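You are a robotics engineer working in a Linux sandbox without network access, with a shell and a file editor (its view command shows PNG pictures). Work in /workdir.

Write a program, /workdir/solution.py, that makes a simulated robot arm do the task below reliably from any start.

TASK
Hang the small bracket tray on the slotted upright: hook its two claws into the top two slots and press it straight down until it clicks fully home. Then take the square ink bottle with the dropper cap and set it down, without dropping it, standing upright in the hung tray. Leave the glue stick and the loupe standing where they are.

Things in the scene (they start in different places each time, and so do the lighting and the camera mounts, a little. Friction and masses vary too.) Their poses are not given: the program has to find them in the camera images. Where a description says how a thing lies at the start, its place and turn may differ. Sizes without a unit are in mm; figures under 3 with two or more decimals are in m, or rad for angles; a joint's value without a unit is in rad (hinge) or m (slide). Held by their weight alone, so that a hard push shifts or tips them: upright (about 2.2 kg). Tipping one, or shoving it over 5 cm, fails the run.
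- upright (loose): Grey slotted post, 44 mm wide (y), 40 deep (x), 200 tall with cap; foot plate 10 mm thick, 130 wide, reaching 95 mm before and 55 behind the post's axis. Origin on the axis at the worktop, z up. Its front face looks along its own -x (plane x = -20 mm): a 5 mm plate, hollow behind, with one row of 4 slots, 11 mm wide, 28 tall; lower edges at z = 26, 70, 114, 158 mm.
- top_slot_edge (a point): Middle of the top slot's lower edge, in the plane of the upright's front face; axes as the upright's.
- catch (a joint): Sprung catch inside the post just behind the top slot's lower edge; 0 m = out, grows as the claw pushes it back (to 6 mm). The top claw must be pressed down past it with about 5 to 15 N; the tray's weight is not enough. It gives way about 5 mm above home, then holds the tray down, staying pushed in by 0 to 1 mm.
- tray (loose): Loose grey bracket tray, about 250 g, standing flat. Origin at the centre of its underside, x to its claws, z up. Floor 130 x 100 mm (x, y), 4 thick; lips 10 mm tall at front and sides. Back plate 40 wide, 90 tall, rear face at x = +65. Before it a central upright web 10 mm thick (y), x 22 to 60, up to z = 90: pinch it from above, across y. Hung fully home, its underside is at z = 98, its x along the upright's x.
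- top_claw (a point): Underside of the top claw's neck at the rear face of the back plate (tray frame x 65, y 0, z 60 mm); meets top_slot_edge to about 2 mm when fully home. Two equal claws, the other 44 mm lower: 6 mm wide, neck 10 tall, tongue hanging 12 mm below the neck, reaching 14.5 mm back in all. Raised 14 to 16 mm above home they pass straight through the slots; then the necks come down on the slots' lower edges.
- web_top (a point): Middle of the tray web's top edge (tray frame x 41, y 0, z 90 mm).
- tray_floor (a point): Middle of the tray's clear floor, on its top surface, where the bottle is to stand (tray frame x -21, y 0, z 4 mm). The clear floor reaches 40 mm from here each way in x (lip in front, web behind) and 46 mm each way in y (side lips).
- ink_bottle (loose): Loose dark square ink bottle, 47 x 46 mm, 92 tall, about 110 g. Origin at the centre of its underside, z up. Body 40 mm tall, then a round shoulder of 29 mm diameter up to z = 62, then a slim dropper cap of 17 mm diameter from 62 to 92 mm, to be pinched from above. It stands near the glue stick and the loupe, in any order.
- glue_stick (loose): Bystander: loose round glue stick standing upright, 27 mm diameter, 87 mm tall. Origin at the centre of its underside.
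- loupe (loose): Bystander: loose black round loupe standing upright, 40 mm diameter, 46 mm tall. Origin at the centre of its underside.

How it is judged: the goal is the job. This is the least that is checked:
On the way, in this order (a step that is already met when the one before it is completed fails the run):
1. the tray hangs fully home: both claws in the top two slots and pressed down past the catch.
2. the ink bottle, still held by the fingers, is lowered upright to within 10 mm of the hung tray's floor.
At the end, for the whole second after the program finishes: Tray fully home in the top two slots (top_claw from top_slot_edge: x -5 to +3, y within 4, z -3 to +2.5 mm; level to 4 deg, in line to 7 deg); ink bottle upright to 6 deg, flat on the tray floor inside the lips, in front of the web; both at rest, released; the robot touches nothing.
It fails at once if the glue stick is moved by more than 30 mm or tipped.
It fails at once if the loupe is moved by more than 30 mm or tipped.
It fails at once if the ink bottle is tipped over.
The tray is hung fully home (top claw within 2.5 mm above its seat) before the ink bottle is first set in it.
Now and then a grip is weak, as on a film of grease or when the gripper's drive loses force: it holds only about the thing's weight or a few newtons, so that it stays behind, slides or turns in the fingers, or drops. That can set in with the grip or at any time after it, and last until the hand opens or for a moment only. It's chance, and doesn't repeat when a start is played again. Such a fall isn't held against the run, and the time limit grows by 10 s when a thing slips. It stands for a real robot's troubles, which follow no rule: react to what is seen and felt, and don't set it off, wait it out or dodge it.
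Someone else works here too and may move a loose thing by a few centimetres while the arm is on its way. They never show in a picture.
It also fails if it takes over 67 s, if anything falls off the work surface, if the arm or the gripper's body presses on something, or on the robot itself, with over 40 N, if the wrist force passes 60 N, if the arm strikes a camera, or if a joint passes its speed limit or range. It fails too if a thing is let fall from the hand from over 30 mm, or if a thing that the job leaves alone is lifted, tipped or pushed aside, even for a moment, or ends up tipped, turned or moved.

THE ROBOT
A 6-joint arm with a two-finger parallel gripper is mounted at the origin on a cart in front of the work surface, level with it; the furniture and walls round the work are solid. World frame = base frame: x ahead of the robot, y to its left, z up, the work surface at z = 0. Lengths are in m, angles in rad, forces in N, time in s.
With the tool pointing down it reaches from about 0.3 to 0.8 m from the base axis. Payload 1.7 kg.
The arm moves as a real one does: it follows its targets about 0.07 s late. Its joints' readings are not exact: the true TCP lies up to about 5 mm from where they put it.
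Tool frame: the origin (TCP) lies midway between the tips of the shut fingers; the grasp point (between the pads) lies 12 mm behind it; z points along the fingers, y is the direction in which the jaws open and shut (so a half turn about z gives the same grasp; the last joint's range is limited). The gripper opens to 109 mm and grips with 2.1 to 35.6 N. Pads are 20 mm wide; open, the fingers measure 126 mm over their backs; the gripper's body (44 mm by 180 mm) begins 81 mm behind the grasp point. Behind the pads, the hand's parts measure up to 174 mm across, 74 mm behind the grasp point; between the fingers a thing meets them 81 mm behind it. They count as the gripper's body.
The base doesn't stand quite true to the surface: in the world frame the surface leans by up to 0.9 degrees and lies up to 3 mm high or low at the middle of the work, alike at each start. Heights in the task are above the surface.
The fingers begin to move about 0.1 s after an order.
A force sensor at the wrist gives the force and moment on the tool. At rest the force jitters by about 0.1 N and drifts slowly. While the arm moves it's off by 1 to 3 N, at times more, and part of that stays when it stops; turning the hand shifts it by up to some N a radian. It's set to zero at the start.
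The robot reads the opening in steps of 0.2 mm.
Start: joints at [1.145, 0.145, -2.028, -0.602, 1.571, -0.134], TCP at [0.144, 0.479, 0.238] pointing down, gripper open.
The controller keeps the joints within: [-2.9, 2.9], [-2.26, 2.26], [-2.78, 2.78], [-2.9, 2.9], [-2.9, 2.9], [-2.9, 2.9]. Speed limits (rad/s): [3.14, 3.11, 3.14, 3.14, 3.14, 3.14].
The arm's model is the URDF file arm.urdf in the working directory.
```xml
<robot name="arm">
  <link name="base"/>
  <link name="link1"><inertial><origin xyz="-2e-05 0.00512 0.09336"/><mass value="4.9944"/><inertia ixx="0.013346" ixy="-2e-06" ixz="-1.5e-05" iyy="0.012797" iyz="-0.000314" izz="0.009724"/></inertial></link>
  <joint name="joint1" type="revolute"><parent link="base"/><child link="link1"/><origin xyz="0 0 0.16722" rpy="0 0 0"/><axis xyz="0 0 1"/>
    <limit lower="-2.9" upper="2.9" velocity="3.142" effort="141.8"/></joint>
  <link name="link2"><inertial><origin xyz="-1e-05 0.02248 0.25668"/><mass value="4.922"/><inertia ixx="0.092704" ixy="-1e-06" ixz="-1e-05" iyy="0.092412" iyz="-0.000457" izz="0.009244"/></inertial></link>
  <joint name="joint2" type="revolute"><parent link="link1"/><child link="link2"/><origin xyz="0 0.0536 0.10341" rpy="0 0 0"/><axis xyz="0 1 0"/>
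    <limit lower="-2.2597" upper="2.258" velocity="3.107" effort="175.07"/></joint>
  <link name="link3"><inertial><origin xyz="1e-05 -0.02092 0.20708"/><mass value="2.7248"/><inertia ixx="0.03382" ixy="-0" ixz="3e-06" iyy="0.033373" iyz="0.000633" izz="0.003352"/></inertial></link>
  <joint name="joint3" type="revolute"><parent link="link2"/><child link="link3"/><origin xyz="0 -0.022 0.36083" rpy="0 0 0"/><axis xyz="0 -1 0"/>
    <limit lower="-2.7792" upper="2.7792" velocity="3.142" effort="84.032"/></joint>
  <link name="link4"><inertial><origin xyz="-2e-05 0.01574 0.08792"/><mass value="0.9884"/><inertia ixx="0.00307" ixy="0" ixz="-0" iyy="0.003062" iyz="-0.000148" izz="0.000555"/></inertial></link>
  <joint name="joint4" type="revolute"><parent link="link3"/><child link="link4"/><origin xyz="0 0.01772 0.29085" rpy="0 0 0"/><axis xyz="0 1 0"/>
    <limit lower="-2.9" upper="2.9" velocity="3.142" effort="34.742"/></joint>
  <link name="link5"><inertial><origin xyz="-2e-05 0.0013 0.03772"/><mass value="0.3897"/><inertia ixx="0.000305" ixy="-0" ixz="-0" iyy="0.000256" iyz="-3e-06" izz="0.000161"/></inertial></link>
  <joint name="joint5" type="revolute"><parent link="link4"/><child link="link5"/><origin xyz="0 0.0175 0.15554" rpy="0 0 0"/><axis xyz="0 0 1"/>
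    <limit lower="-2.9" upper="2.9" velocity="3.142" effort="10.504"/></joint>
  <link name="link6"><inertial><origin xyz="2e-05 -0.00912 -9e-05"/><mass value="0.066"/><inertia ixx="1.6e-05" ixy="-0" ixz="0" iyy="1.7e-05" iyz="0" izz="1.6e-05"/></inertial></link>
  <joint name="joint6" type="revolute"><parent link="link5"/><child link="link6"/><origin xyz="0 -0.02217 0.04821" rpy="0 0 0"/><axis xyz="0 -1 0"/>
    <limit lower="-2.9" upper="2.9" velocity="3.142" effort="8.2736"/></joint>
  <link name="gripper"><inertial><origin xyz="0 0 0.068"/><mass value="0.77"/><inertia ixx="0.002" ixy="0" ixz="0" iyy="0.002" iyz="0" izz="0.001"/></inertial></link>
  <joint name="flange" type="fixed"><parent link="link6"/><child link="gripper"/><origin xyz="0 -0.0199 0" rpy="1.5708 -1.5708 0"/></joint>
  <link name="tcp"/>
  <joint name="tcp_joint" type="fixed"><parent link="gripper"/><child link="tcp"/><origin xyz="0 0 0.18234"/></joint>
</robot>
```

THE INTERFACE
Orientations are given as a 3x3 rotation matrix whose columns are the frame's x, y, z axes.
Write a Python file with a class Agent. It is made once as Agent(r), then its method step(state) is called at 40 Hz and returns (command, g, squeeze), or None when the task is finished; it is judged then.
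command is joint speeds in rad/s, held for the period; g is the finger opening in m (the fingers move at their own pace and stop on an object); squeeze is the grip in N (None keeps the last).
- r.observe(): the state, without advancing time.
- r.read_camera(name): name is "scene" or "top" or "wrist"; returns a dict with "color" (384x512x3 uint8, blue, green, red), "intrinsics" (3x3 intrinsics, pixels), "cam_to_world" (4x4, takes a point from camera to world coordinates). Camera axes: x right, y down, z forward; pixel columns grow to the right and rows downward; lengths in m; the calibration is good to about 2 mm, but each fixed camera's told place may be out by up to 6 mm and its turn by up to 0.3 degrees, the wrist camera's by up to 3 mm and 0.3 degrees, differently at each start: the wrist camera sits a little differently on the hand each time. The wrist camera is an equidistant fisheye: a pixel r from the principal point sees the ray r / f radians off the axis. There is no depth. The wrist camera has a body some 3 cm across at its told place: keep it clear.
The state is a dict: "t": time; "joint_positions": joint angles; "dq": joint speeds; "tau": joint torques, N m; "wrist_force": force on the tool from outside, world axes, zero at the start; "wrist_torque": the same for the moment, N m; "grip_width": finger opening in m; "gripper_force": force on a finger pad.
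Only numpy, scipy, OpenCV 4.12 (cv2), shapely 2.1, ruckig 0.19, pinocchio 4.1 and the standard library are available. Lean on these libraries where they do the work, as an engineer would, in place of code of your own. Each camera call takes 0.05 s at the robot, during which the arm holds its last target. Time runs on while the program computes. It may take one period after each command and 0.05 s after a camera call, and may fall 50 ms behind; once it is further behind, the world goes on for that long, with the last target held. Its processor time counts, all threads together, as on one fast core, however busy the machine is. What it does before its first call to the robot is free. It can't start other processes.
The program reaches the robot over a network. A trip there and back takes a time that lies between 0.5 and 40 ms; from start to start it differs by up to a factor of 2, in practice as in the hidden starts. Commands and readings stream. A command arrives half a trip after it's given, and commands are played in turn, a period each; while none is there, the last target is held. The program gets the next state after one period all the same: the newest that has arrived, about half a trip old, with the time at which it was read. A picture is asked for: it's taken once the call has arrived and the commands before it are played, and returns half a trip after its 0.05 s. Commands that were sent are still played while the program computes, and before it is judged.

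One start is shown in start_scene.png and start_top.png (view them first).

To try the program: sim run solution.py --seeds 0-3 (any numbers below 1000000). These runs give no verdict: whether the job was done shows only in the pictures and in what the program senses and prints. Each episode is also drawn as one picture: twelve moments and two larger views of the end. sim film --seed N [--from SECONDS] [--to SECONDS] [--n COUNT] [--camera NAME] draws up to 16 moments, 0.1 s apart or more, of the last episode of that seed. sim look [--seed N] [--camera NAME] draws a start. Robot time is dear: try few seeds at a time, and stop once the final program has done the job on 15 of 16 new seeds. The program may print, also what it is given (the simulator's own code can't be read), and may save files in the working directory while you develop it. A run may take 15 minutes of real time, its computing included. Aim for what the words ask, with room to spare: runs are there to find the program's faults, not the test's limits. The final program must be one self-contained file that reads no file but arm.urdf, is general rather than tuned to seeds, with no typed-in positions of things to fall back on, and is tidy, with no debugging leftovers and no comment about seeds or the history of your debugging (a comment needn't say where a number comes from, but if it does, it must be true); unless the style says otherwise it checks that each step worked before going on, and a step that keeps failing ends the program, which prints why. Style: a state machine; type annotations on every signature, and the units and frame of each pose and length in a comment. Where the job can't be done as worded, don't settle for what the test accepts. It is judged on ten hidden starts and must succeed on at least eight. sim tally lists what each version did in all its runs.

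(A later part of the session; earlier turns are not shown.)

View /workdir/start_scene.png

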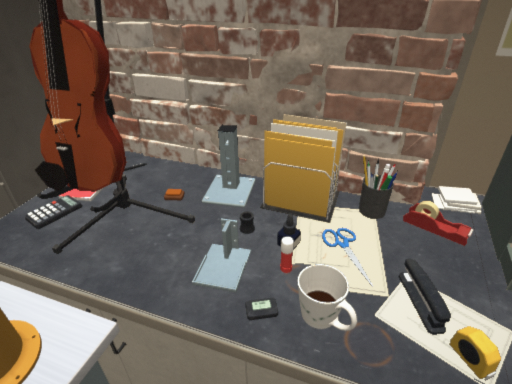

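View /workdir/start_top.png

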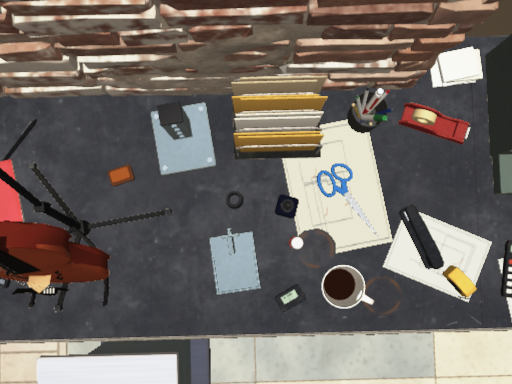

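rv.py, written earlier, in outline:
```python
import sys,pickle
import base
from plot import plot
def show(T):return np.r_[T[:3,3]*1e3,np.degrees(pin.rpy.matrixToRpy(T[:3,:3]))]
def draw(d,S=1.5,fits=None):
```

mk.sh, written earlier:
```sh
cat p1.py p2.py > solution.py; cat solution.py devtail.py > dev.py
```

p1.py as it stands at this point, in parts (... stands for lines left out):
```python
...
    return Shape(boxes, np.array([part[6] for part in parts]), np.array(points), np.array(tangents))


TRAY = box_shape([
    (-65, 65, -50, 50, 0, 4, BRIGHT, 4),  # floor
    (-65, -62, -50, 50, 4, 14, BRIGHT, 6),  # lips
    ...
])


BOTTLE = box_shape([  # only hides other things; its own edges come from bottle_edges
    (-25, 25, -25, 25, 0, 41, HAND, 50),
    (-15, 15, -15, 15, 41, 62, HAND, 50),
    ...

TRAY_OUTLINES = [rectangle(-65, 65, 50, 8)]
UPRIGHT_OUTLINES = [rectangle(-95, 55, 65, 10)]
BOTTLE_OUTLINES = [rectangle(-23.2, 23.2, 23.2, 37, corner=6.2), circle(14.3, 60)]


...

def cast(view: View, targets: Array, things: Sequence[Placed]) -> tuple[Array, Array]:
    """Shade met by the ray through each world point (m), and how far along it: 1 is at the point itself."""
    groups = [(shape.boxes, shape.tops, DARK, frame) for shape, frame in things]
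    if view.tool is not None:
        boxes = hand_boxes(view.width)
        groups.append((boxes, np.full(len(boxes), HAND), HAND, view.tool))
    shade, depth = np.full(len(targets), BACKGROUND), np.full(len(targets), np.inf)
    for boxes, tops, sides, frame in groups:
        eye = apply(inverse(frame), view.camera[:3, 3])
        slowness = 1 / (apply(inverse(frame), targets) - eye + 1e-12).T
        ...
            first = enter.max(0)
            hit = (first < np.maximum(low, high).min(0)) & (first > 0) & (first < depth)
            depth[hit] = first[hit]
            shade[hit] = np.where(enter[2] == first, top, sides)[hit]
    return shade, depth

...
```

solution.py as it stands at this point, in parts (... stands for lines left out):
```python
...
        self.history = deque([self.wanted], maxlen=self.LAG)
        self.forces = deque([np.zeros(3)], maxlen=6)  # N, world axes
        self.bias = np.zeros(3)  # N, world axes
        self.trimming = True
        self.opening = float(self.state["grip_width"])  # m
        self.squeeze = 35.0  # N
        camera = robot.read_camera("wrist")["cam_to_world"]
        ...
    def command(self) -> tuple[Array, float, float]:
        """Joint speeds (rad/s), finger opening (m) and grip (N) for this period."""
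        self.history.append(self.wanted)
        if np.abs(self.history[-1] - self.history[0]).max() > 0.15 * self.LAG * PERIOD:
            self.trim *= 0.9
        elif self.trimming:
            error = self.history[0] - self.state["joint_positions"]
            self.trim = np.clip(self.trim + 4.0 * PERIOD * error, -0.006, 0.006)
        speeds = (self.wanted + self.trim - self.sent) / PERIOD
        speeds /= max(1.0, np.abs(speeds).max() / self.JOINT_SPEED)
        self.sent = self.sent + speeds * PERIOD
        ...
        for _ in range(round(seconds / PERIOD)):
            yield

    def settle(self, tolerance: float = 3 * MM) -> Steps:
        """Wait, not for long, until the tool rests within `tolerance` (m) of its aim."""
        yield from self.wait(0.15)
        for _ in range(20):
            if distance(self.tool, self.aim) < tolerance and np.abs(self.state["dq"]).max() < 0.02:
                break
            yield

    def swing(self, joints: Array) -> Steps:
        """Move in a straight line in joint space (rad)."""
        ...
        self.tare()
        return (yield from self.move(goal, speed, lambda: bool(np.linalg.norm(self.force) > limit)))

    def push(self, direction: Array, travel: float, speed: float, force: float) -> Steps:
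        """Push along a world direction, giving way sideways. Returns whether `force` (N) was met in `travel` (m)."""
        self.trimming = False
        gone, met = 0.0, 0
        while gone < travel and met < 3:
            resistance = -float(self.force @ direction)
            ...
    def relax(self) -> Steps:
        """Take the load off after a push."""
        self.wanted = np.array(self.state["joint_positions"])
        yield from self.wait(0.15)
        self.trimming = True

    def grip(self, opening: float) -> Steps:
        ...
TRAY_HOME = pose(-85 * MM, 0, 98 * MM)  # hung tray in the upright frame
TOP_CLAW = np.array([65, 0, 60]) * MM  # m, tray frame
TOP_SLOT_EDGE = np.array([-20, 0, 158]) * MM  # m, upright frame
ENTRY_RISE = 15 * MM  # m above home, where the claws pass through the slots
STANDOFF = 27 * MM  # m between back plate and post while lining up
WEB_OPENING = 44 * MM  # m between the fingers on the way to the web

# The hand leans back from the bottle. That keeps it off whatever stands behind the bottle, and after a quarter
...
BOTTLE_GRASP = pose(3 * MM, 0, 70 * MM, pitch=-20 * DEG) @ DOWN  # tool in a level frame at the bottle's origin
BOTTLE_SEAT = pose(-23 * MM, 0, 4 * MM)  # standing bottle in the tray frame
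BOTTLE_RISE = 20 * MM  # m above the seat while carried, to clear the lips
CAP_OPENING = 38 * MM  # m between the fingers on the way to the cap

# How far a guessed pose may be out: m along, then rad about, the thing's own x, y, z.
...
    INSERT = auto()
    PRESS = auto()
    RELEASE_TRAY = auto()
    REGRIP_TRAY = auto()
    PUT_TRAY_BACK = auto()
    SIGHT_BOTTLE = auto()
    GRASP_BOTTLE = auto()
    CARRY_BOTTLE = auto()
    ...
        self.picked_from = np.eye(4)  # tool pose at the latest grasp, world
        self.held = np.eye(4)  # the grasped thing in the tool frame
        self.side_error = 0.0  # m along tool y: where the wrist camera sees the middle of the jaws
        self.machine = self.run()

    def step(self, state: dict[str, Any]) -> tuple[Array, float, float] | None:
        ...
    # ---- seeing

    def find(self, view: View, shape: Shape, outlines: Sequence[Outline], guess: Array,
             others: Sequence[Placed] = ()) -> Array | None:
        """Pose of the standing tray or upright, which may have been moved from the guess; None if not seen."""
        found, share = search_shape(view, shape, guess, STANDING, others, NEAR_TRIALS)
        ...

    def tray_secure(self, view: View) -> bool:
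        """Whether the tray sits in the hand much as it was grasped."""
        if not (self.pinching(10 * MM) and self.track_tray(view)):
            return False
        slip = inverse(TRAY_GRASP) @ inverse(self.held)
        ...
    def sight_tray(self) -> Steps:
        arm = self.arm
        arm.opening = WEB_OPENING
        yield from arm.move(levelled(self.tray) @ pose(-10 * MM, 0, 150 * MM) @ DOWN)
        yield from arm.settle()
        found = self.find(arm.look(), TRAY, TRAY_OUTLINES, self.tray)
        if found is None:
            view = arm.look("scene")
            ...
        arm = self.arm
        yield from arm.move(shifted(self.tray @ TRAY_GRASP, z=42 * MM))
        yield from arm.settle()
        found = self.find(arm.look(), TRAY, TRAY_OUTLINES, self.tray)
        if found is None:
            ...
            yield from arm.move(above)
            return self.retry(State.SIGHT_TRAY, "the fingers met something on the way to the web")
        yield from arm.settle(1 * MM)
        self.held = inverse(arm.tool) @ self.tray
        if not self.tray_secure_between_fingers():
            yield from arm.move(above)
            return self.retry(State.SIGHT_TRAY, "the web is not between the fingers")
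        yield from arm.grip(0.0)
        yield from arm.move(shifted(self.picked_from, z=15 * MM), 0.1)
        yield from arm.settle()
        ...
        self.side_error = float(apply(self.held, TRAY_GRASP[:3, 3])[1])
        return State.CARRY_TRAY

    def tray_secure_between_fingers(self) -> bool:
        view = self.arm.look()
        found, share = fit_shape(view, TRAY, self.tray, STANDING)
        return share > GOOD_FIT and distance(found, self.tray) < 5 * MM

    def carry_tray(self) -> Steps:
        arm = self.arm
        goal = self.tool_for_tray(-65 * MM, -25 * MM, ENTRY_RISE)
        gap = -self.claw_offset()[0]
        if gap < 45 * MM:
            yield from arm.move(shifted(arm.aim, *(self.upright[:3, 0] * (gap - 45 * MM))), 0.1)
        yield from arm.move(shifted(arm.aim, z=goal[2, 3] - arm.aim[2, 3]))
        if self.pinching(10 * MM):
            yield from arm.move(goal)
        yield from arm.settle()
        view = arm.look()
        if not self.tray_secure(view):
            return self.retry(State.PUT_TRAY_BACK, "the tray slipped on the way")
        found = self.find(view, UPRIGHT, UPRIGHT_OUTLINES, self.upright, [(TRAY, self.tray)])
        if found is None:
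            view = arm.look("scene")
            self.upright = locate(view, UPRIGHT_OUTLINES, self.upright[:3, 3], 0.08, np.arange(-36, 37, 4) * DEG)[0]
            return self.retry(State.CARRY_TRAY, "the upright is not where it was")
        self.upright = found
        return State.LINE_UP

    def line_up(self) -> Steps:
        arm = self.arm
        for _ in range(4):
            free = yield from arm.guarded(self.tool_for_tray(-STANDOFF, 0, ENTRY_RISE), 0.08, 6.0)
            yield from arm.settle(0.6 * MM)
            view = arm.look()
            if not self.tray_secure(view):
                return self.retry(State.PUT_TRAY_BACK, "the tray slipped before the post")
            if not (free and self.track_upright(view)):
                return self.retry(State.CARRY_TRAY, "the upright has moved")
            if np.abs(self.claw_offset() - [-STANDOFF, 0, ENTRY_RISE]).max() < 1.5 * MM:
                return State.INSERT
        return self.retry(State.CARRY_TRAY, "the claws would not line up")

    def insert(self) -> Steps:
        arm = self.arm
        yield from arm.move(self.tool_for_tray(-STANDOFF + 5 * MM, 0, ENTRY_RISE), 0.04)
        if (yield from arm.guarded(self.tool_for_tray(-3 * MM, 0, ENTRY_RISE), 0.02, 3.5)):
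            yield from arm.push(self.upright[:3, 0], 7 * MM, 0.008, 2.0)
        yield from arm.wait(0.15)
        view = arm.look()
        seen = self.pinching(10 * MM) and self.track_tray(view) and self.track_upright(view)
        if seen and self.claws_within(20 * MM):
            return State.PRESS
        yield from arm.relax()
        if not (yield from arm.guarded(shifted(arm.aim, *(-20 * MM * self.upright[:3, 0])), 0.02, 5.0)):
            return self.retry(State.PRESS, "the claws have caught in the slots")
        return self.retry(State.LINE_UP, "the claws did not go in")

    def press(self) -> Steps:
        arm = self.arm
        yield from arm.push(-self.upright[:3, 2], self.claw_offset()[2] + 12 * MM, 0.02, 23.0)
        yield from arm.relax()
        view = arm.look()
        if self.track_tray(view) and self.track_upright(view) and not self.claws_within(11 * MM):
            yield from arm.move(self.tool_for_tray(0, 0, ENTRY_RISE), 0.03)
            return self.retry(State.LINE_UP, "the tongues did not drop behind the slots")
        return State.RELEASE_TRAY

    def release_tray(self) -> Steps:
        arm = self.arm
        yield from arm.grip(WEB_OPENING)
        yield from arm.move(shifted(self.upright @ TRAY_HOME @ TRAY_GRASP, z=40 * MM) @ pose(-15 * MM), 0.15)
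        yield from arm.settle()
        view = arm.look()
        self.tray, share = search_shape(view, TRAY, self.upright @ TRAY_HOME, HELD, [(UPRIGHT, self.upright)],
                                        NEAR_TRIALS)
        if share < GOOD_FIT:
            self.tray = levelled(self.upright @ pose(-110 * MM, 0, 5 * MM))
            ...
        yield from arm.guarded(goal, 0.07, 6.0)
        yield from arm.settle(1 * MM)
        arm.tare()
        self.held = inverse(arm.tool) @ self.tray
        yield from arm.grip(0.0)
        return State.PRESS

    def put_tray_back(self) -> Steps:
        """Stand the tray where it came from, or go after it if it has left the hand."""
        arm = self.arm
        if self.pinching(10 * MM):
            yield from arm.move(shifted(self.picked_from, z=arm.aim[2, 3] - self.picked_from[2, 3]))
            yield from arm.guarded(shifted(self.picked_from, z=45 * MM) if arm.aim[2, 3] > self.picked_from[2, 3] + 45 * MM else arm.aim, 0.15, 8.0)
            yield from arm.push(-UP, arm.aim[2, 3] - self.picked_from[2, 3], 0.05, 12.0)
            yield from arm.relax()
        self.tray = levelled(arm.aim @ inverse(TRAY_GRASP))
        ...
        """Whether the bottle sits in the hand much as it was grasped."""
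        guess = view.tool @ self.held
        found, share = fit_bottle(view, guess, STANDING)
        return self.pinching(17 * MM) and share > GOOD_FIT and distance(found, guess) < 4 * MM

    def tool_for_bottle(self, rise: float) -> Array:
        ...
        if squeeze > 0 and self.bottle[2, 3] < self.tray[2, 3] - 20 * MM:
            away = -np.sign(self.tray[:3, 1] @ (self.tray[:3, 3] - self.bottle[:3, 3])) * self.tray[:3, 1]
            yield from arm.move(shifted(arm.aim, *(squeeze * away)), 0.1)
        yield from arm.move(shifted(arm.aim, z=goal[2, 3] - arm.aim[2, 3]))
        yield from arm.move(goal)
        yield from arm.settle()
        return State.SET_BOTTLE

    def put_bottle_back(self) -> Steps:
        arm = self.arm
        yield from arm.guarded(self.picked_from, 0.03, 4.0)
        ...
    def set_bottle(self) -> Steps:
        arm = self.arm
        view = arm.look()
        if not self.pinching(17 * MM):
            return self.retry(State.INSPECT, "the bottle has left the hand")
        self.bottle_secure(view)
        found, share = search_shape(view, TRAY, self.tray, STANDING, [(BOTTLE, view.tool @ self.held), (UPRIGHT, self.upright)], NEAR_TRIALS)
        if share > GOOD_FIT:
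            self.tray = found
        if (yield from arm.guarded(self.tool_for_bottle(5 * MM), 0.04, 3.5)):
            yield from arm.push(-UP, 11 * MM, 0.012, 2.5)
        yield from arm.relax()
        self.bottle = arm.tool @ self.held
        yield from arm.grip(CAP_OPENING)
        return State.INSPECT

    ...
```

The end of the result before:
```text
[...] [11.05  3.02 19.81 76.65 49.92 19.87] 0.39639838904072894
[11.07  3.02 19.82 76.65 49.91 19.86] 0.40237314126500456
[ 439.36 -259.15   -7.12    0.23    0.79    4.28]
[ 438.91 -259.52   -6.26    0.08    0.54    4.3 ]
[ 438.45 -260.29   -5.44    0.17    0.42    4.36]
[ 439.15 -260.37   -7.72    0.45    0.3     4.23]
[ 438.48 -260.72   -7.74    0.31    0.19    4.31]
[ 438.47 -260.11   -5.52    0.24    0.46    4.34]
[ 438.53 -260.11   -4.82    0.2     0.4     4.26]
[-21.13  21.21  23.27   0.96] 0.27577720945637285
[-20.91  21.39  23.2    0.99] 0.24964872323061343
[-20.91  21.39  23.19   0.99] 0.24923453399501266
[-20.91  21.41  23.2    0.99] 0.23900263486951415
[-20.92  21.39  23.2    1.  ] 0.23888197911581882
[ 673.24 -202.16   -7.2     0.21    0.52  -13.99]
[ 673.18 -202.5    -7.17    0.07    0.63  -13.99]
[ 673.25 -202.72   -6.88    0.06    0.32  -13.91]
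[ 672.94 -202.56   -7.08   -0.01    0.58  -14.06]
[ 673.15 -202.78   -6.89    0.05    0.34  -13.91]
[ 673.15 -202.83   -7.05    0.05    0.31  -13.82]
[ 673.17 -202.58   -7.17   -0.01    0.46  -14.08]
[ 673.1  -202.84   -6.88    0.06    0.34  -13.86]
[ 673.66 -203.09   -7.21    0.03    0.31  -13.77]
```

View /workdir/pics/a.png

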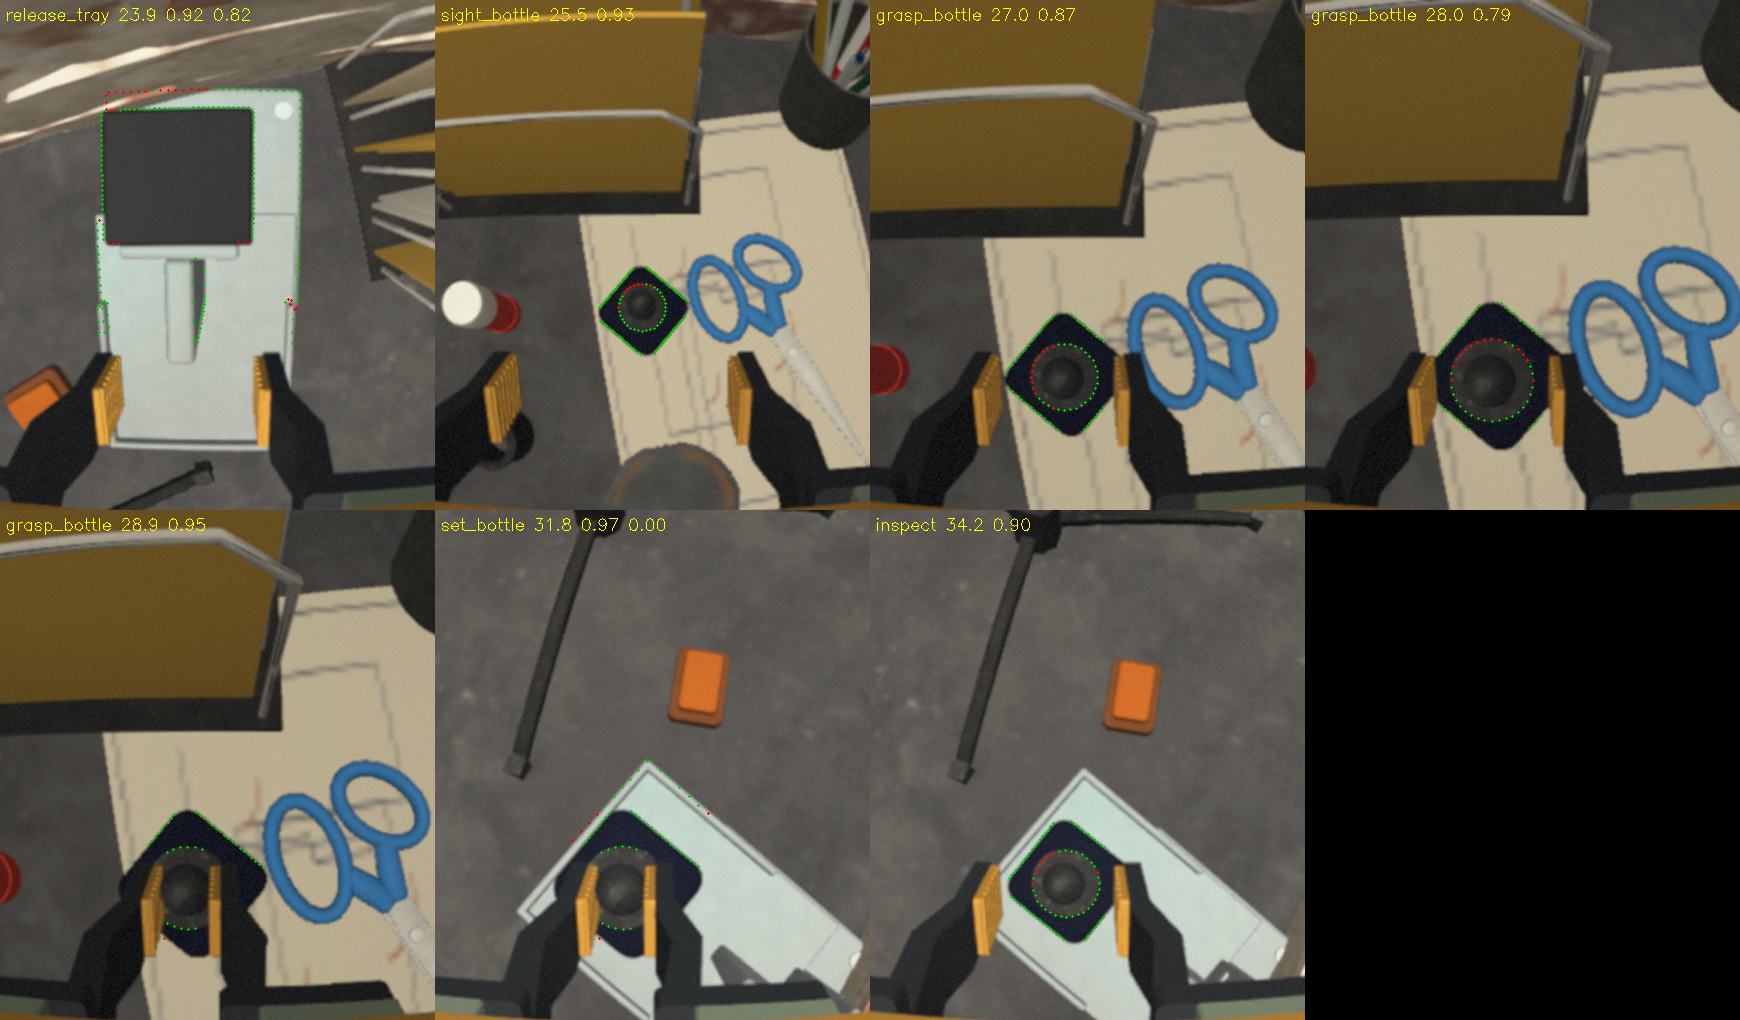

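```bash
cd /workdir; python3 - <<'E'
from rv import *
R=pickle.load(open('data/r73823.pkl','rb'))
L=[l for l in R['log'] if 17.2<=l[0]['t']<=22.5];t=[l[0]['t'] for l in L]
Q=np.array([l[0]['joint_positions'] for l in L]);W=np.array([l[1] for l in L]);Tr=np.array([l[2] for l in L]);k=np.searchsorted(t,18.6)
plot(t,[(f'j{j+1} meas want sent',((np.c_[Q[:,j],W[:,j],W[:,j]+Tr[:,j]]-W[k,j])*1e3).clip(-40,40)) for j in range(5)])
E
```

View /workdir/pics/b.png

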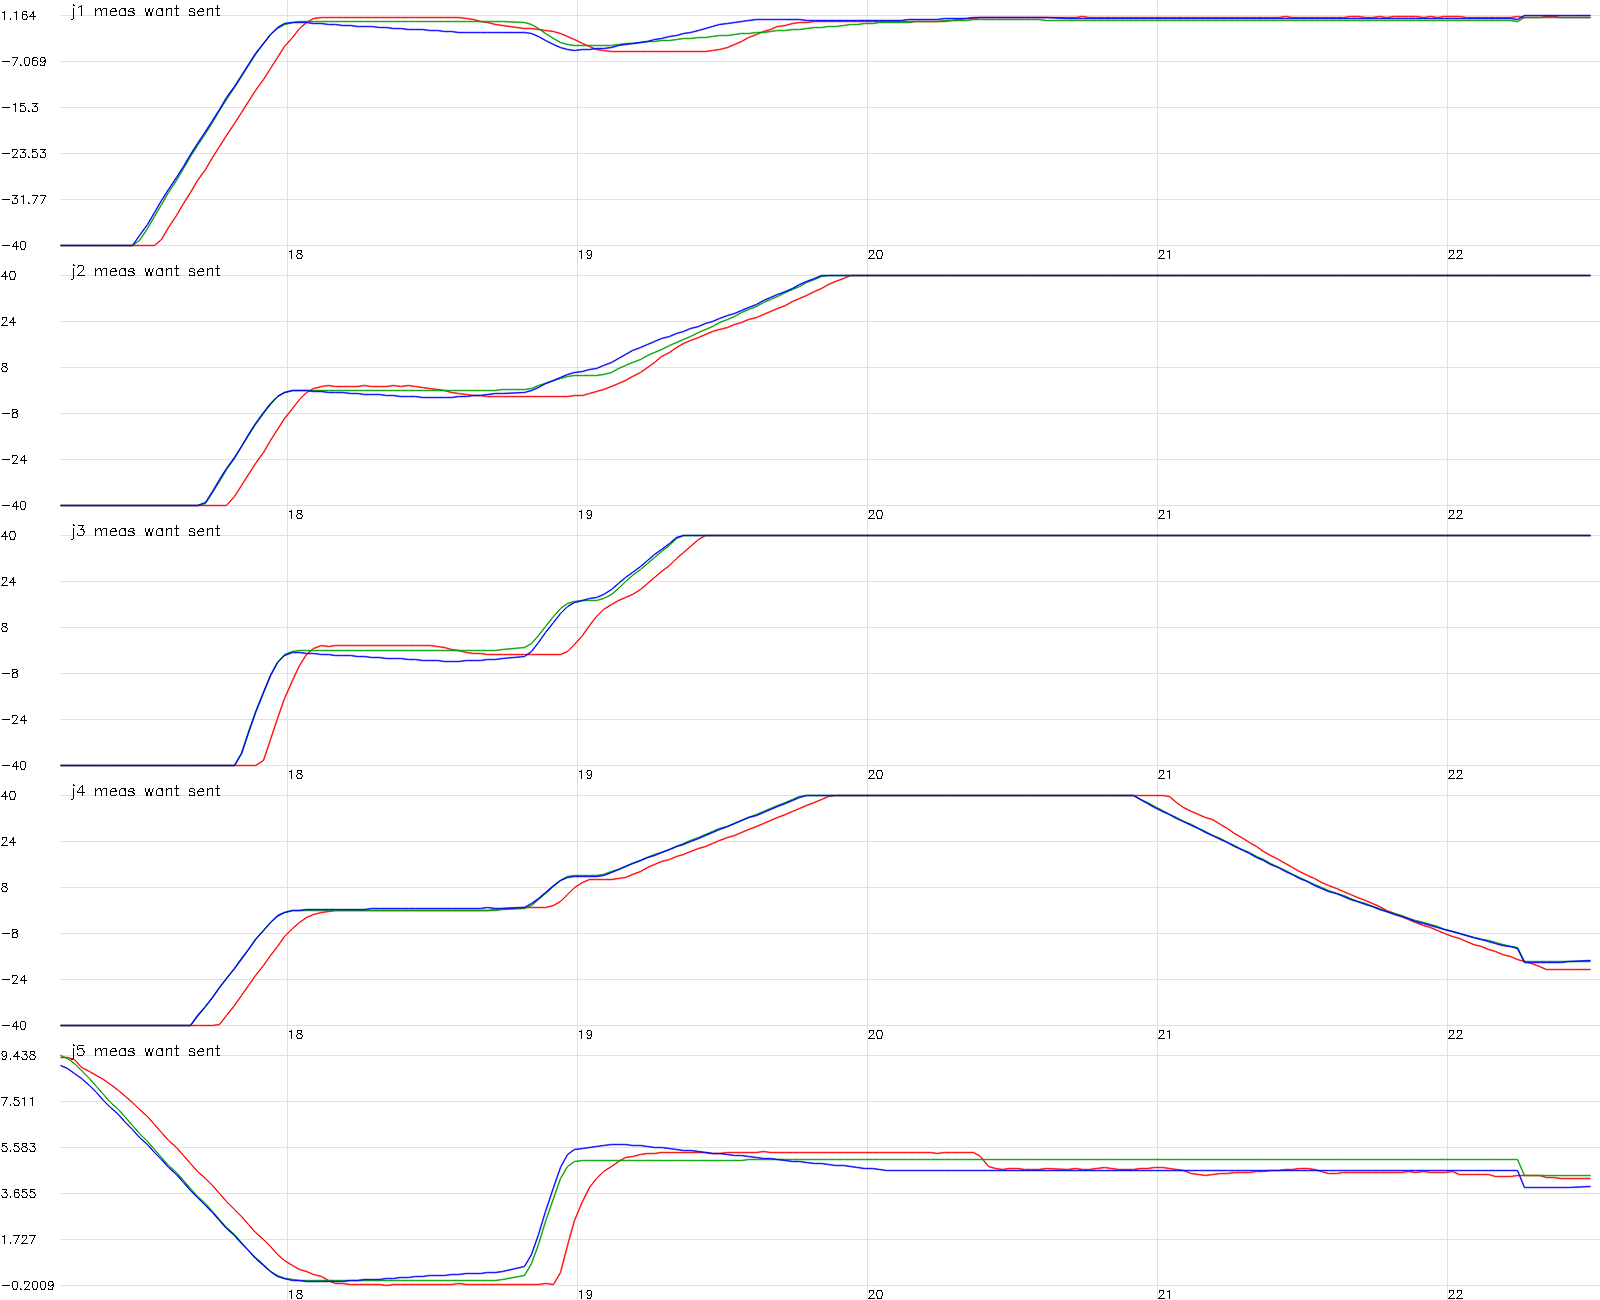

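```bash
cd /workdir; python3 - <<'E'
import re
def sub(s,a,b,n=1):
    assert a in s,a
    return s.replace(a,b)
def between(s,a,b,new):
    i=s.index(a);j=s.index(b,i) if b else len(s);return s[:i]+new+s[j:]
s=open('p1.py').read()
s=between(s,"TRAY = box_shape([","BOTTLE = box_shape",'''# Sizes are those at which the wrist camera sees the edges: a chamfered edge shows a little inside its nominal place.
TRAY = box_shape([
    (-65, 65, -49.9, 49.9, 0, 4, BRIGHT, 3),  # floor
    (-65, -62, -49.9, 49.9, 4, 10.7, BRIGHT, 4),  # lips
    (-65, 20, -49.9, -47, 4, 10.7, BRIGHT, 4),
    (-65, 20, 47, 49.9, 4, 10.7, BRIGHT, 4),
    (60, 65, -19.9, 19.9, 4, 90, BRIGHT, 3),  # back plate
    (22, 60, -5, 5, 4, 90, BRIGHT, 6),  # web
    (65, 76.7, -3, 3, 60, 70, BRIGHT, 1.5),  # claws
    (65, 76.7, -3, 3, 16, 26, BRIGHT, 3),
])
UPRIGHT = box_shape([
    (-94, 54, -64, 64, 0, 10, BRIGHT, 5),  # foot plate
    (-20, 20, -22, 22, 10, 196, DARK, 6),  # post
    (-21.1, 21.2, -23.2, 23.2, 196, 200, BLACK, 1.5),  # cap
])
''')
s=sub(s,"groups = [(shape.boxes, shape.tops, DARK, frame) for shape, frame in things]","groups = [(shape.boxes, shape.tops, frame) for shape, frame in things]")
s=sub(s,"np.full(len(boxes), HAND), HAND, view.tool","np.full(len(boxes), HAND), view.tool")
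s=sub(s,"for boxes, tops, sides, frame in groups","for boxes, tops, frame in groups")
s=sub(s,"np.where(enter[2] == first, top, sides)[hit]","np.where((enter[2] == first) | (top == HAND), top, DARK)[hit]")
s=s.replace("HAND","HIDDEN")
s=sub(s,"rectangle(-23.2, 23.2, 23.2, 37, corner=6.2), circle(14.3, 60)","rectangle(-23, 23, 23, 37, corner=6), circle(14.2, 60)")
open('p1.py','w').write(s)

s=open('p2.py').read()
s=between(s,"        if np.abs(self.history[-1]","        speeds = (self.wanted",'''        pace = np.abs(self.history[-1] - self.history[0]).max() / (self.LAG * PERIOD)  # rad/s
        if pace > 0.2:
            self.trim *= 0.9
        elif self.trimming:
            error = self.history[0] - self.state["joint_positions"]
            self.trim = np.clip(0.95 * self.trim + 6.0 * PERIOD * error, -0.006, 0.006)
''')
s=sub(s,"self.trimming = True\n        self.opening","self.trimming = False\n        self.opening")
s=sub(s,'''    def settle(self, tolerance: float = 3 * MM) -> Steps:
        """Wait, not for long, until the tool rests within `tolerance` (m) of its aim."""
        yield from self.wait(0.15)
        for _ in range(20):
            if distance(self.tool, self.aim) < tolerance and np.abs(self.state["dq"]).max() < 0.02:
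                break
            yield
''','''    def settle(self, tolerance: float | None = None) -> Steps:
        """Wait, not for long, until the tool rests; with a `tolerance` (m), trim it that close to its aim."""
        yield from self.wait(0.15)
        self.trimming = tolerance is not None
        for _ in range(20):
            close = tolerance is None or distance(self.tool, self.aim) < tolerance
            if close and np.abs(self.state["dq"]).max() < 0.02:
                break
            yield
        self.trimming = False
''')
s=sub(s,'''    def push(self''','''    def feed(self, start: Array, direction: Array, travel: float, limit: float) -> Steps:
        """Follow a line closely: from the pose `start`, next to the tool, `travel` (m) along a world direction.

        Slows down while the tool is off the line. Returns False if a force above `limit` (N) stopped it.
        """
        self.trimming = True
        gone = 0.0
        while gone < travel and np.linalg.norm(self.force) < limit:
            astray = np.linalg.norm(np.cross(self.tool[:3, 3] - start[:3, 3], direction))
            gone += PERIOD * (0.02 if astray < 0.9 * MM else 0.008)
            self.wanted = self.solve(shifted(start, *(gone * direction)))
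            yield
        self.trimming = False
        if gone < travel:
            yield from self.relax()
        return gone >= travel

    def push(self''')
s=sub(s,"        self.trimming = False\n        gone, met","        gone, met")
s=sub(s,"        yield from self.wait(0.15)\n        self.trimming = True\n\n","        yield from self.wait(0.15)\n\n")
s=sub(s,"ENTRY_RISE = 15 * MM  # m above home, where the claws pass through the slots","ENTRY_RISES = (15 * MM, 16.5 * MM, 13.5 * MM)  # m above home to pass the claws through the slots, tried in turn")
s=sub(s,"        self.machine = self.run()","        self.entry_rises = deque(ENTRY_RISES)\n        self.machine = self.run()")
s=s.replace("ENTRY_RISE)","self.entry_rises[0])")
s=sub(s,"    REGRIP_TRAY = auto()\n","    REGRIP_TRAY = auto()\n    BACK_OUT = auto()\n")
s=between(s,"    def line_up(self)","    def release_tray",'''    def line_up(self) -> Steps:
        arm = self.arm
        free = yield from arm.guarded(self.tool_for_tray(-STANDOFF, 0, self.entry_rises[0]), 0.08, 6.0)
        yield from arm.settle()
        view = arm.look()
        if not self.tray_secure(view):
            return self.retry(State.PUT_TRAY_BACK, "the tray slipped before the post")
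        if not (free and self.track_upright(view)):
            return self.retry(State.CARRY_TRAY, "the upright has moved")
        if np.linalg.norm(self.claw_offset() - [-STANDOFF, 0, self.entry_rises[0]]) > 4 * MM:
            return self.retry(State.LINE_UP, "the claws are not before the slots")
        return State.INSERT

    def insert(self) -> Steps:
        arm = self.arm
        inwards, gap = self.upright[:3, 0], -self.claw_offset()[0]
        arm.tare()
        if (yield from arm.feed(self.tool_for_tray(-gap, 0, self.entry_rises[0]), inwards, gap - 3 * MM, 3.5)):
            yield from arm.push(inwards, 5 * MM, 0.008, 1.8)
        yield from arm.wait(0.1)
        view = arm.look()
        if self.pinching(WEB) and self.track_tray(view) and self.track_upright(view) and self.claws_within(20 * MM):
            return State.PRESS
        return self.retry(State.BACK_OUT, "the claws did not go in")

    def back_out(self) -> Steps:
        arm = self.arm
        inwards = self.upright[:3, 0]
        yield from arm.relax()
        goal = shifted(arm.aim, *(-18 * MM * inwards))
        if not (yield from arm.move(goal, 0.02, lambda: bool(arm.force @ inwards > 5.0))):
            return self.retry(State.PRESS, "the claws have hooked in the slots")
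        self.entry_rises.rotate(-1)
        return State.LINE_UP

    def press(self) -> Steps:
        arm = self.arm
        before = arm.tool
        yield from arm.push(-self.upright[:3, 2], max(self.claw_offset()[2], 0.0) + 14 * MM, 0.022, 22.0)
        yield from arm.relax()
        view = arm.look()
        if self.track_tray(view) and self.track_upright(view) and not self.claws_within(11 * MM):
            yield from arm.move(shifted(before, *(-1 * MM * self.upright[:3, 0])), 0.02, lambda: arm.force[2] < -6.0)
            return self.retry(State.BACK_OUT, "the tongues did not drop behind the slots")
        return State.RELEASE_TRAY

''')
s=s.replace("self.pinching(10 * MM)","self.pinching(WEB)").replace("self.pinching(17 * MM)","self.pinching(CAP)")
s=sub(s,"WEB_OPENING = 44","WEB = 10 * MM  # m thick\nWEB_OPENING = 44");s=sub(s,"CAP_OPENING = 38","CAP = 17 * MM  # m across\nCAP_OPENING = 38")
s=sub(s,"pose(-10 * MM, 0, 150 * MM) @ DOWN","pose(-10 * MM, -10 * MM, 150 * MM) @ DOWN")
s=s.replace("self.find(arm.look(), TRAY, TRAY_OUTLINES, self.tray)","self.find(arm.look(), TRAY, TRAY_OUTLINES, self.tray, [(UPRIGHT, self.upright)])")
s=sub(s,"others: Sequence[Placed] = ()) -> Array | None","others: Sequence[Placed]) -> Array | None")
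s=sub(s,'''        self.held = inverse(arm.tool) @ self.tray
        if not self.tray_secure_between_fingers():
            yield from arm.move(above)
            return self.retry(State.SIGHT_TRAY, "the web is not between the fingers")
''','''        view = arm.look()
        found, share = fit_shape(view, TRAY, self.tray, STANDING, [(UPRIGHT, self.upright)])
        if share < GOOD_FIT or distance(found, self.tray) > 5 * MM:
            yield from arm.move(above)
            return self.retry(State.SIGHT_TRAY, "the web is not between the fingers")
        self.held = inverse(view.tool) @ found
''')
s=between(s,"    def tray_secure_between_fingers","    def carry_tray","")
s=sub(s,'''            yield from arm.guarded(shifted(self.picked_from, z=45 * MM) if arm.aim[2, 3] > self.picked_from[2, 3] + 45 * MM else arm.aim, 0.15, 8.0)
''','''            height = min(arm.aim[2, 3] - self.picked_from[2, 3], 40 * MM)
            yield from arm.guarded(shifted(self.picked_from, z=height), 0.15, 8.0)
''')
s=between(s,"        yield from arm.move(shifted(arm.aim, z=goal[2, 3] - arm.aim[2, 3]))\n        yield from arm.move(goal)\n        yield from arm.settle()\n        return State.SET_BOTTLE","    def put_bottle_back",'''        for waypoint in (shifted(arm.aim, z=goal[2, 3] - arm.aim[2, 3]), goal):
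            yield from arm.move(waypoint, 0.38)
        yield from arm.settle()
        return State.SET_BOTTLE

''')
s=between(s,"        self.bottle_secure(view)\n","        if (yield from arm.guarded(self.tool_for_bottle(5",'''        self.bottle_secure(view)
        hiding = [(BOTTLE, view.tool @ self.held), (UPRIGHT, self.upright)]
        found = self.find(view, TRAY, TRAY_OUTLINES, self.tray, hiding)
        if found is not None and distance(found, self.tray) > 5 * MM:
            self.upright, self.tray = found @ inverse(self.tray) @ self.upright, found
            yield from arm.move(self.tool_for_bottle(BOTTLE_RISE))
            yield from arm.settle()
            return self.retry(State.SET_BOTTLE, "the tray has moved")
''')
open('p2.py','w').write(s)
E
sh mk.sh; sim run dev.py --seeds 1-3
```

```text
seed 1: ran (31.61 s, 0.14 s of it while the program computed)
  peaks (forces smoothed over 0.04 s; joint_speed as a share of its limit): {'wrist_N': 24.3, 'joint_speed': 0.6}
  printed:
    id 96789
      0.3 survey
      3.0 swing_in
           sight_tray 4.8 TRAY [ 386.62 -306.3    -6.29   -0.27    0.47   -7.65] 0.9 [  10.73    2.06 -154.99   -0.41    0.3     0.35]
      4.8 sight_tray
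           grasp_tray 5.7 TRAY [ 386.01 -306.61   -5.35   -0.08    0.48   -7.63] 0.98 [ -39.14   -0.18 -104.52    0.23    0.1    -0.09]
           grasp_tray 6.6 TRAY [ 386.19 -306.5    -4.78   -0.04    0.36   -7.68] 0.94 [-37.91   0.19 -61.65   0.03  -0.16  -0.03]
           grasp_tray 7.7 TRAY [ 386.39 -305.2    12.3    -0.06    0.15   -7.39] 0.95 [-38.31   1.7  -62.73   0.17  -0.1    0.24]
      7.7 grasp_tray
           carry_tray 9.7 TRAY [ 521.52 -231.46  113.25   -0.06   -0.02    8.  ] 0.94 [-38.3    1.69 -62.71   0.17  -0.09   0.25]
           carry_tray 9.7 UPRIGHT [ 665.49 -192.13   -7.58   -0.06    0.52   10.18] 0.99 
      9.7 carry_tray
           line_up 10.6 TRAY [ 557.06 -211.17  106.52   -0.14    0.53   10.15] 0.93 [-38.39   1.76 -62.68   0.12  -0.04   0.14]
           line_up 10.6 UPRIGHT [ 665.37 -192.54   -7.47   -0.05    0.5    10.21] 1.0 
      10.6 line_up claw [-25.87   0.79  15.  ] [-0.08  0.03 -0.06] F [ 0.05 -0.15 -0.01]
           insert 12.3 TRAY [ 580.88 -207.87  106.09   -0.28    0.59   10.22] 0.97 [-38.44   1.75 -62.67  -0.09  -0.05   0.17]
           insert 12.3 UPRIGHT [ 665.59 -192.76   -7.63   -0.06    0.42   10.21] 1.0 
      12.3 insert claw [-1.69  0.25 14.89] [-0.21  0.17  0.01] F [-4.16 -0.86  0.66]
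           press 14.0 TRAY [ 583.61 -208.64   89.26   -0.76   -1.08   10.5 ] 0.9 [-38.49   1.82 -63.07   0.01  -0.73   0.41]
           press 14.0 UPRIGHT [ 667.18 -192.81   -7.49   -0.06    0.4    10.37] 1.0 
      14.0 press claw [-2.29  0.25 -0.2 ] [-0.7  -1.47  0.12] F [-8.28  1.97 15.17]
           release_tray 15.3 TRAY [ 583.52 -208.54   87.99   -0.6    -0.58   10.56] 0.98 [ -23.66   -0.87 -107.14   -0.45   -0.92    0.13]
           release_tray 15.3 UPRIGHT [ 667.12 -192.84   -7.61   -0.05    0.42   10.27] 1.0 
      15.3 release_tray claw [-1.83  0.29 -1.9 ] [-0.56 -1.    0.29] F [-0.13 -0.05  1.91]
           sight_bottle 16.8 BOTTLE [ 522.34 -431.28   -8.39    0.1     0.32    1.89] 1.0 [-31.66   4.29 204.49]
      16.8 sight_bottle
           grasp_bottle 17.8 BOTTLE [ 522.17 -431.34   -6.74   -0.16    0.09    2.17] 0.96 [-38.81  -0.52  98.84]
           grasp_bottle 18.9 BOTTLE [ 521.25 -431.51   -2.82   -0.09    1.19    1.98] 0.95 [-26.41  -1.48  60.18]
     19.4 s  the cap is not between the fingers; going to GRASP_BOTTLE
      19.4 grasp_bottle
           grasp_bottle 19.6 BOTTLE [ 522.14 -431.52   -5.95   -0.07    0.16    1.72] 0.98 [-43.35  -3.33 104.81]
           grasp_bottle 20.9 BOTTLE [ 521.25 -431.45   -2.76   -0.06    1.17    1.85] 0.96 [-26.27  -1.94  61.07]
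           grasp_bottle 21.9 BOTTLE [ 523.55 -433.57    9.03   -0.43   -0.1     1.66] 0.95 [-27.49  -2.31  65.08]
     21.9 s  the bottle did not come up with the hand; going to PUT_BOTTLE_BACK
      21.9 grasp_bottle
      23.4 put_bottle_back
           grasp_bottle 23.6 BOTTLE [ 521.83 -431.51   -6.37   -0.23    0.19    2.03] 0.96 [-43.05  -3.34 105.16]
           grasp_bottle 24.6 BOTTLE [ 520.85 -431.46   -2.91   -0.22    1.35    2.  ] 0.96 [-26.2   -1.46  60.7 ]
           grasp_bottle 25.5 BOTTLE [ 524.08 -434.11   10.03   -0.58   -0.2     1.23] 0.97 [-26.53  -1.87  63.63]
      25.5 grasp_bottle
      28.0 carry_bottle
           set_bottle 28.0 BOTTLE [ 560.11 -212.19  109.18   -0.59    0.78  100.09] 0.97 [-26.36  -1.8   63.05]
           set_bottle 28.0 TRAY [ 586.07 -211.77   87.6    -0.39   -0.74   10.65] 0.87 [-36.84 -23.72 -82.5  -19.77   0.54 -87.92]
      29.6 set_bottle
           inspect 30.3 BOTTLE [ 561.2  -212.38   91.06   -0.09   -0.53    9.82] 0.95 [-40.28  -2.03 102.17]
      bottle in tray [-22.61   0.27   3.31   0.51   0.06  -0.73] side -1.7
     30.3 s  done: the tray hangs home and the bottle stands in it
seed 2: ran (26.02 s, 0.31 s of it while the program computed)
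  peaks (forces smoothed over 0.04 s; joint_speed as a share of its limit): {'wrist_N': 26.66, 'joint_speed': 0.6}; upsets: ['tray was moved 19 mm at 4.1 s']
  printed:
    id 52568
      0.3 survey
      3.0 swing_in
           sight_tray 4.8 TRAY [ 397.62 -309.59   -8.02   -0.57   -0.75  -21.13] 0.51 [  14.07   -0.88 -156.84   -0.65   -0.93   -1.12]
           sight_tray 4.8 TRAY [ 403.55 -311.86   -7.32   -0.39    0.44  -21.07] 0.95 [  20.42   -0.99 -156.13   -0.47    0.26   -1.06]
           sight_tray 4.8 TRAY [ 376.29 -301.42   -6.27   -0.08   -0.05  -21.07] 0.29 [  -8.77   -0.5  -155.16   -0.16   -0.23   -1.07]
      4.8 sight_tray
           grasp_tray 5.9 TRAY [ 402.7  -311.66   -6.3    -0.18    0.38  -20.97] 0.93 [ -39.59    0.21 -104.64    0.23    0.07    0.01]
           grasp_tray 6.8 TRAY [ 402.71 -311.46   -5.88   -0.18    0.37  -20.96] 0.93 [-38.16   0.14 -61.82  -0.    -0.05   0.01]
           grasp_tray 7.9 TRAY [ 402.56 -312.39   11.45   -0.12    0.09  -21.14] 0.94 [-38.5   -0.58 -62.66   0.15  -0.02  -0.17]
      7.9 grasp_tray
           carry_tray 9.9 TRAY [ 501.08 -176.48  113.74   -0.06   -0.1   -11.98] 0.93 [-38.48  -0.56 -62.8    0.16  -0.02  -0.2 ]
           carry_tray 9.9 UPRIGHT [ 644.1  -189.82   -8.05   -0.34    0.45  -12.4 ] 0.97 
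      9.9 carry_tray
           line_up 10.8 TRAY [ 536.65 -165.05  105.66   -0.36    0.38  -12.42] 0.93 [-38.42  -0.51 -62.79   0.13  -0.06  -0.27]
           line_up 10.8 UPRIGHT [ 643.83 -189.72   -7.53   -0.25    0.41  -12.06] 1.0 
      10.8 line_up claw [-25.82   0.93  14.43] [-0.1  -0.03 -0.36] F [0.15 0.01 0.16]
           insert 12.9 TRAY [ 559.72 -171.14  105.81   -0.25    0.49  -12.11] 0.98 [-38.42  -0.41 -62.77   0.14  -0.06  -0.31]
           insert 12.9 UPRIGHT [ 644.   -189.84   -7.86   -0.24    0.31  -12.01] 1.0 
      12.9 insert claw [-1.75  0.16 14.99] [-0.    0.18 -0.1 ] F [-4.25  0.8   0.81]
           press 14.5 TRAY [ 561.89 -171.87   88.39   -0.65   -1.65  -11.98] 1.0 [-38.27  -0.34 -63.11  -0.09  -1.2   -0.2 ]
           press 14.5 UPRIGHT [ 645.09 -190.08   -7.96   -0.24    0.29  -12.03] 1.0 
      14.5 press claw [-2.72  0.53  0.07] [-0.41 -1.94  0.04] F [-9.46  3.62 17.3 ]
           release_tray 15.8 TRAY [ 561.93 -172.03   87.32   -0.62   -0.93  -11.79] 1.0 [ -23.24   -0.48 -107.16   -0.32   -1.13    0.19]
           release_tray 15.8 UPRIGHT [ 645.29 -190.05   -7.94   -0.19    0.28  -12.13] 0.98 
      15.8 release_tray claw [-2.04  0.62 -1.8 ] [-0.44 -1.22  0.33] F [-0.28 -0.09  2.22]
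           sight_bottle 17.2 BOTTLE [ 520.22 -368.25   -7.93    0.03    0.36   39.32] 0.99 [-39.27   4.02 200.36]
      17.2 sight_bottle
           grasp_bottle 18.2 BOTTLE [ 520.12 -367.93   -6.87   -0.2     0.32   39.47] 0.98 [-39.85   0.98 100.72]
           grasp_bottle 19.3 BOTTLE [ 519.76 -368.08   -5.58   -0.35    0.87   39.53] 1.0 [-26.4    0.9   62.79]
           grasp_bottle 20.2 BOTTLE [ 522.31 -370.59    9.68   -0.59    0.17   39.34] 1.0 [-26.3    0.83  62.87]
      20.2 grasp_bottle
      22.3 carry_bottle
           set_bottle 22.3 BOTTLE [ 540.01 -166.78  110.16   -0.93    0.87   77.95] 0.95 [-26.75   0.77  63.94]
           set_bottle 22.3 TRAY [ 564.89 -174.16   86.61   -0.46   -0.97  -12.23] 0.93 [-21.1  -21.59 -91.55 -15.58  12.47 -52.7 ]
      24.0 set_bottle
           inspect 24.7 BOTTLE [ 540.7  -167.28   90.13   -0.23   -0.49  -11.95] 0.9 [-40.82   1.04 104.71]
      bottle in tray [-21.71   0.28   3.17   0.4    0.44  -0.15] side 0.9
     24.7 s  done: the tray hangs home and the bottle stands in it
seed 3: ran (25.98 s, 0.33 s of it while the program computed)
  peaks (forces smoothed over 0.04 s; joint_speed as a share of its limit): {'wrist_N': 23.73, 'joint_speed': 0.6}; upsets: ['tray was moved 25 mm at 3.7 s']
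  printed:
    id 84699
      0.3 survey
      3.1 swing_in
           sight_tray 4.7 TRAY [ 342.83 -267.04   12.56    0.06    0.24  -17.14] 0.1 [   2.72   13.5  -136.55   -0.03    0.09   -1.13]
           sight_tray 4.7 TRAY [ 334.09 -247.61   -4.84   -0.37    0.42  -16.83] 0.96 [ -10.99   29.74 -154.01   -0.47    0.27   -0.83]
           sight_tray 4.7 TRAY [ 354.52 -253.84   -5.3    -0.33    0.04  -16.87] 0.32 [  10.37   29.38 -154.41   -0.42   -0.12   -0.86]
      4.7 sight_tray
           grasp_tray 5.7 TRAY [ 333.41 -247.95   -3.98   -0.04    0.53  -16.98] 0.97 [ -40.91    0.42 -105.42    0.44    0.37   -0.27]
           grasp_tray 6.8 TRAY [ 333.55 -247.92   -3.26   -0.01    0.45  -17.01] 0.94 [-37.78   0.05 -61.45   0.    -0.15  -0.  ]
           grasp_tray 7.8 TRAY [ 333.17 -248.24   13.08    0.1     0.27  -16.97] 0.94 [-38.96  -0.07 -63.57   0.26   0.07  -0.01]
      7.8 grasp_tray
           carry_tray 9.8 TRAY [ 484.06 -245.49  112.3    -0.01    0.      3.9 ] 0.93 [-38.91  -0.02 -63.61   0.27   0.03  -0.06]
           carry_tray 9.8 UPRIGHT [ 630.03 -208.2    -6.75   -0.12    0.63    0.56] 0.99 
      9.8 carry_tray
           line_up 10.8 TRAY [ 520.2  -208.6   107.82   -0.18    0.58    0.58] 0.94 [-38.93   0.02 -63.64   0.25   0.04  -0.12]
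           line_up 10.8 UPRIGHT [ 629.79 -208.52   -5.72    0.      0.61    0.62] 1.0 
      10.8 line_up claw [-25.81   1.25  14.4 ] [-0.18 -0.02 -0.04] F [-0.01  0.02 -0.13]
           insert 12.7 TRAY [ 543.88 -209.61  107.8     0.01    0.65    0.64] 0.97 [-39.    -0.01 -63.84   0.27  -0.    -0.1 ]
           insert 12.7 UPRIGHT [ 629.88 -208.57   -6.03    0.03    0.52    0.71] 0.99 
      12.7 insert claw [-1.91  0.01 14.9 ] [-0.02  0.13 -0.07] F [-4.42  0.06  1.01]
           press 14.4 TRAY [ 545.57 -209.94   90.54   -0.49   -1.01    0.82] 1.0 [-38.68   0.08 -63.91   0.17  -0.76   0.05]
           press 14.4 UPRIGHT [ 630.48 -208.58   -6.1     0.02    0.49    0.66] 1.0 
      14.4 press claw [-2.34  0.38 -0.4 ] [-0.51 -1.5   0.16] F [-11.61   3.38  19.74]
           release_tray 15.7 TRAY [ 545.44 -209.73   89.14   -0.47   -0.6     0.87] 1.0 [ -23.64   -0.53 -107.43   -0.41   -1.      0.17]
           release_tray 15.7 UPRIGHT [ 630.43 -208.34   -5.43    0.09    0.52    0.7 ] 0.98 
      15.7 release_tray claw [-2.04  0.56 -2.95] [-0.56 -1.12  0.17] F [0.1  0.01 2.47]
           sight_bottle 17.0 BOTTLE [ 467.94 -351.8    -5.79   -0.1     0.19   -6.16] 1.0 [-33.48  -5.51 202.6 ]
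      17.0 sight_bottle
           grasp_bottle 18.1 BOTTLE [ 467.75 -351.95   -4.02   -0.18    0.06   -6.26] 0.99 [-39.78   1.11 100.08]
           grasp_bottle 19.3 BOTTLE [ 467.12 -352.21   -1.01   -0.49    0.87   -6.39] 0.98 [-26.48   0.82  61.15]
           grasp_bottle 20.3 BOTTLE [ 468.6  -353.77   10.38   -0.38   -0.15   -6.29] 0.94 [-27.32  -0.26  64.69]
      20.3 grasp_bottle
      22.7 carry_bottle
           set_bottle 22.7 BOTTLE [ 520.83 -210.83  109.94   -0.71    0.7    90.91] 1.0 [-27.44  -0.31  64.78]
           set_bottle 22.7 TRAY [ 548.36 -210.66   89.84   -0.86   -0.73    1.02] 0.83 [-37.29 -26.8  -82.94 -20.26  -2.12 -95.74]
      24.0 set_bottle
           inspect 24.6 BOTTLE [ 522.05 -210.06   92.12   -0.15   -0.48    1.35] 0.89 [-40.57  -0.45 102.75]
      bottle in tray [-23.36  -0.     3.23   0.33   0.12   0.49] side 0.4
     24.6 s  done: the tray hangs home and the bottle stands in it
seed 1 drawn, picture: /workdir/pics/film_22_1.png
seed 2 drawn, picture: /workdir/pics/film_22_2.png
seed 3 drawn, picture: /workdir/pics/film_22_3.png
3 run
```

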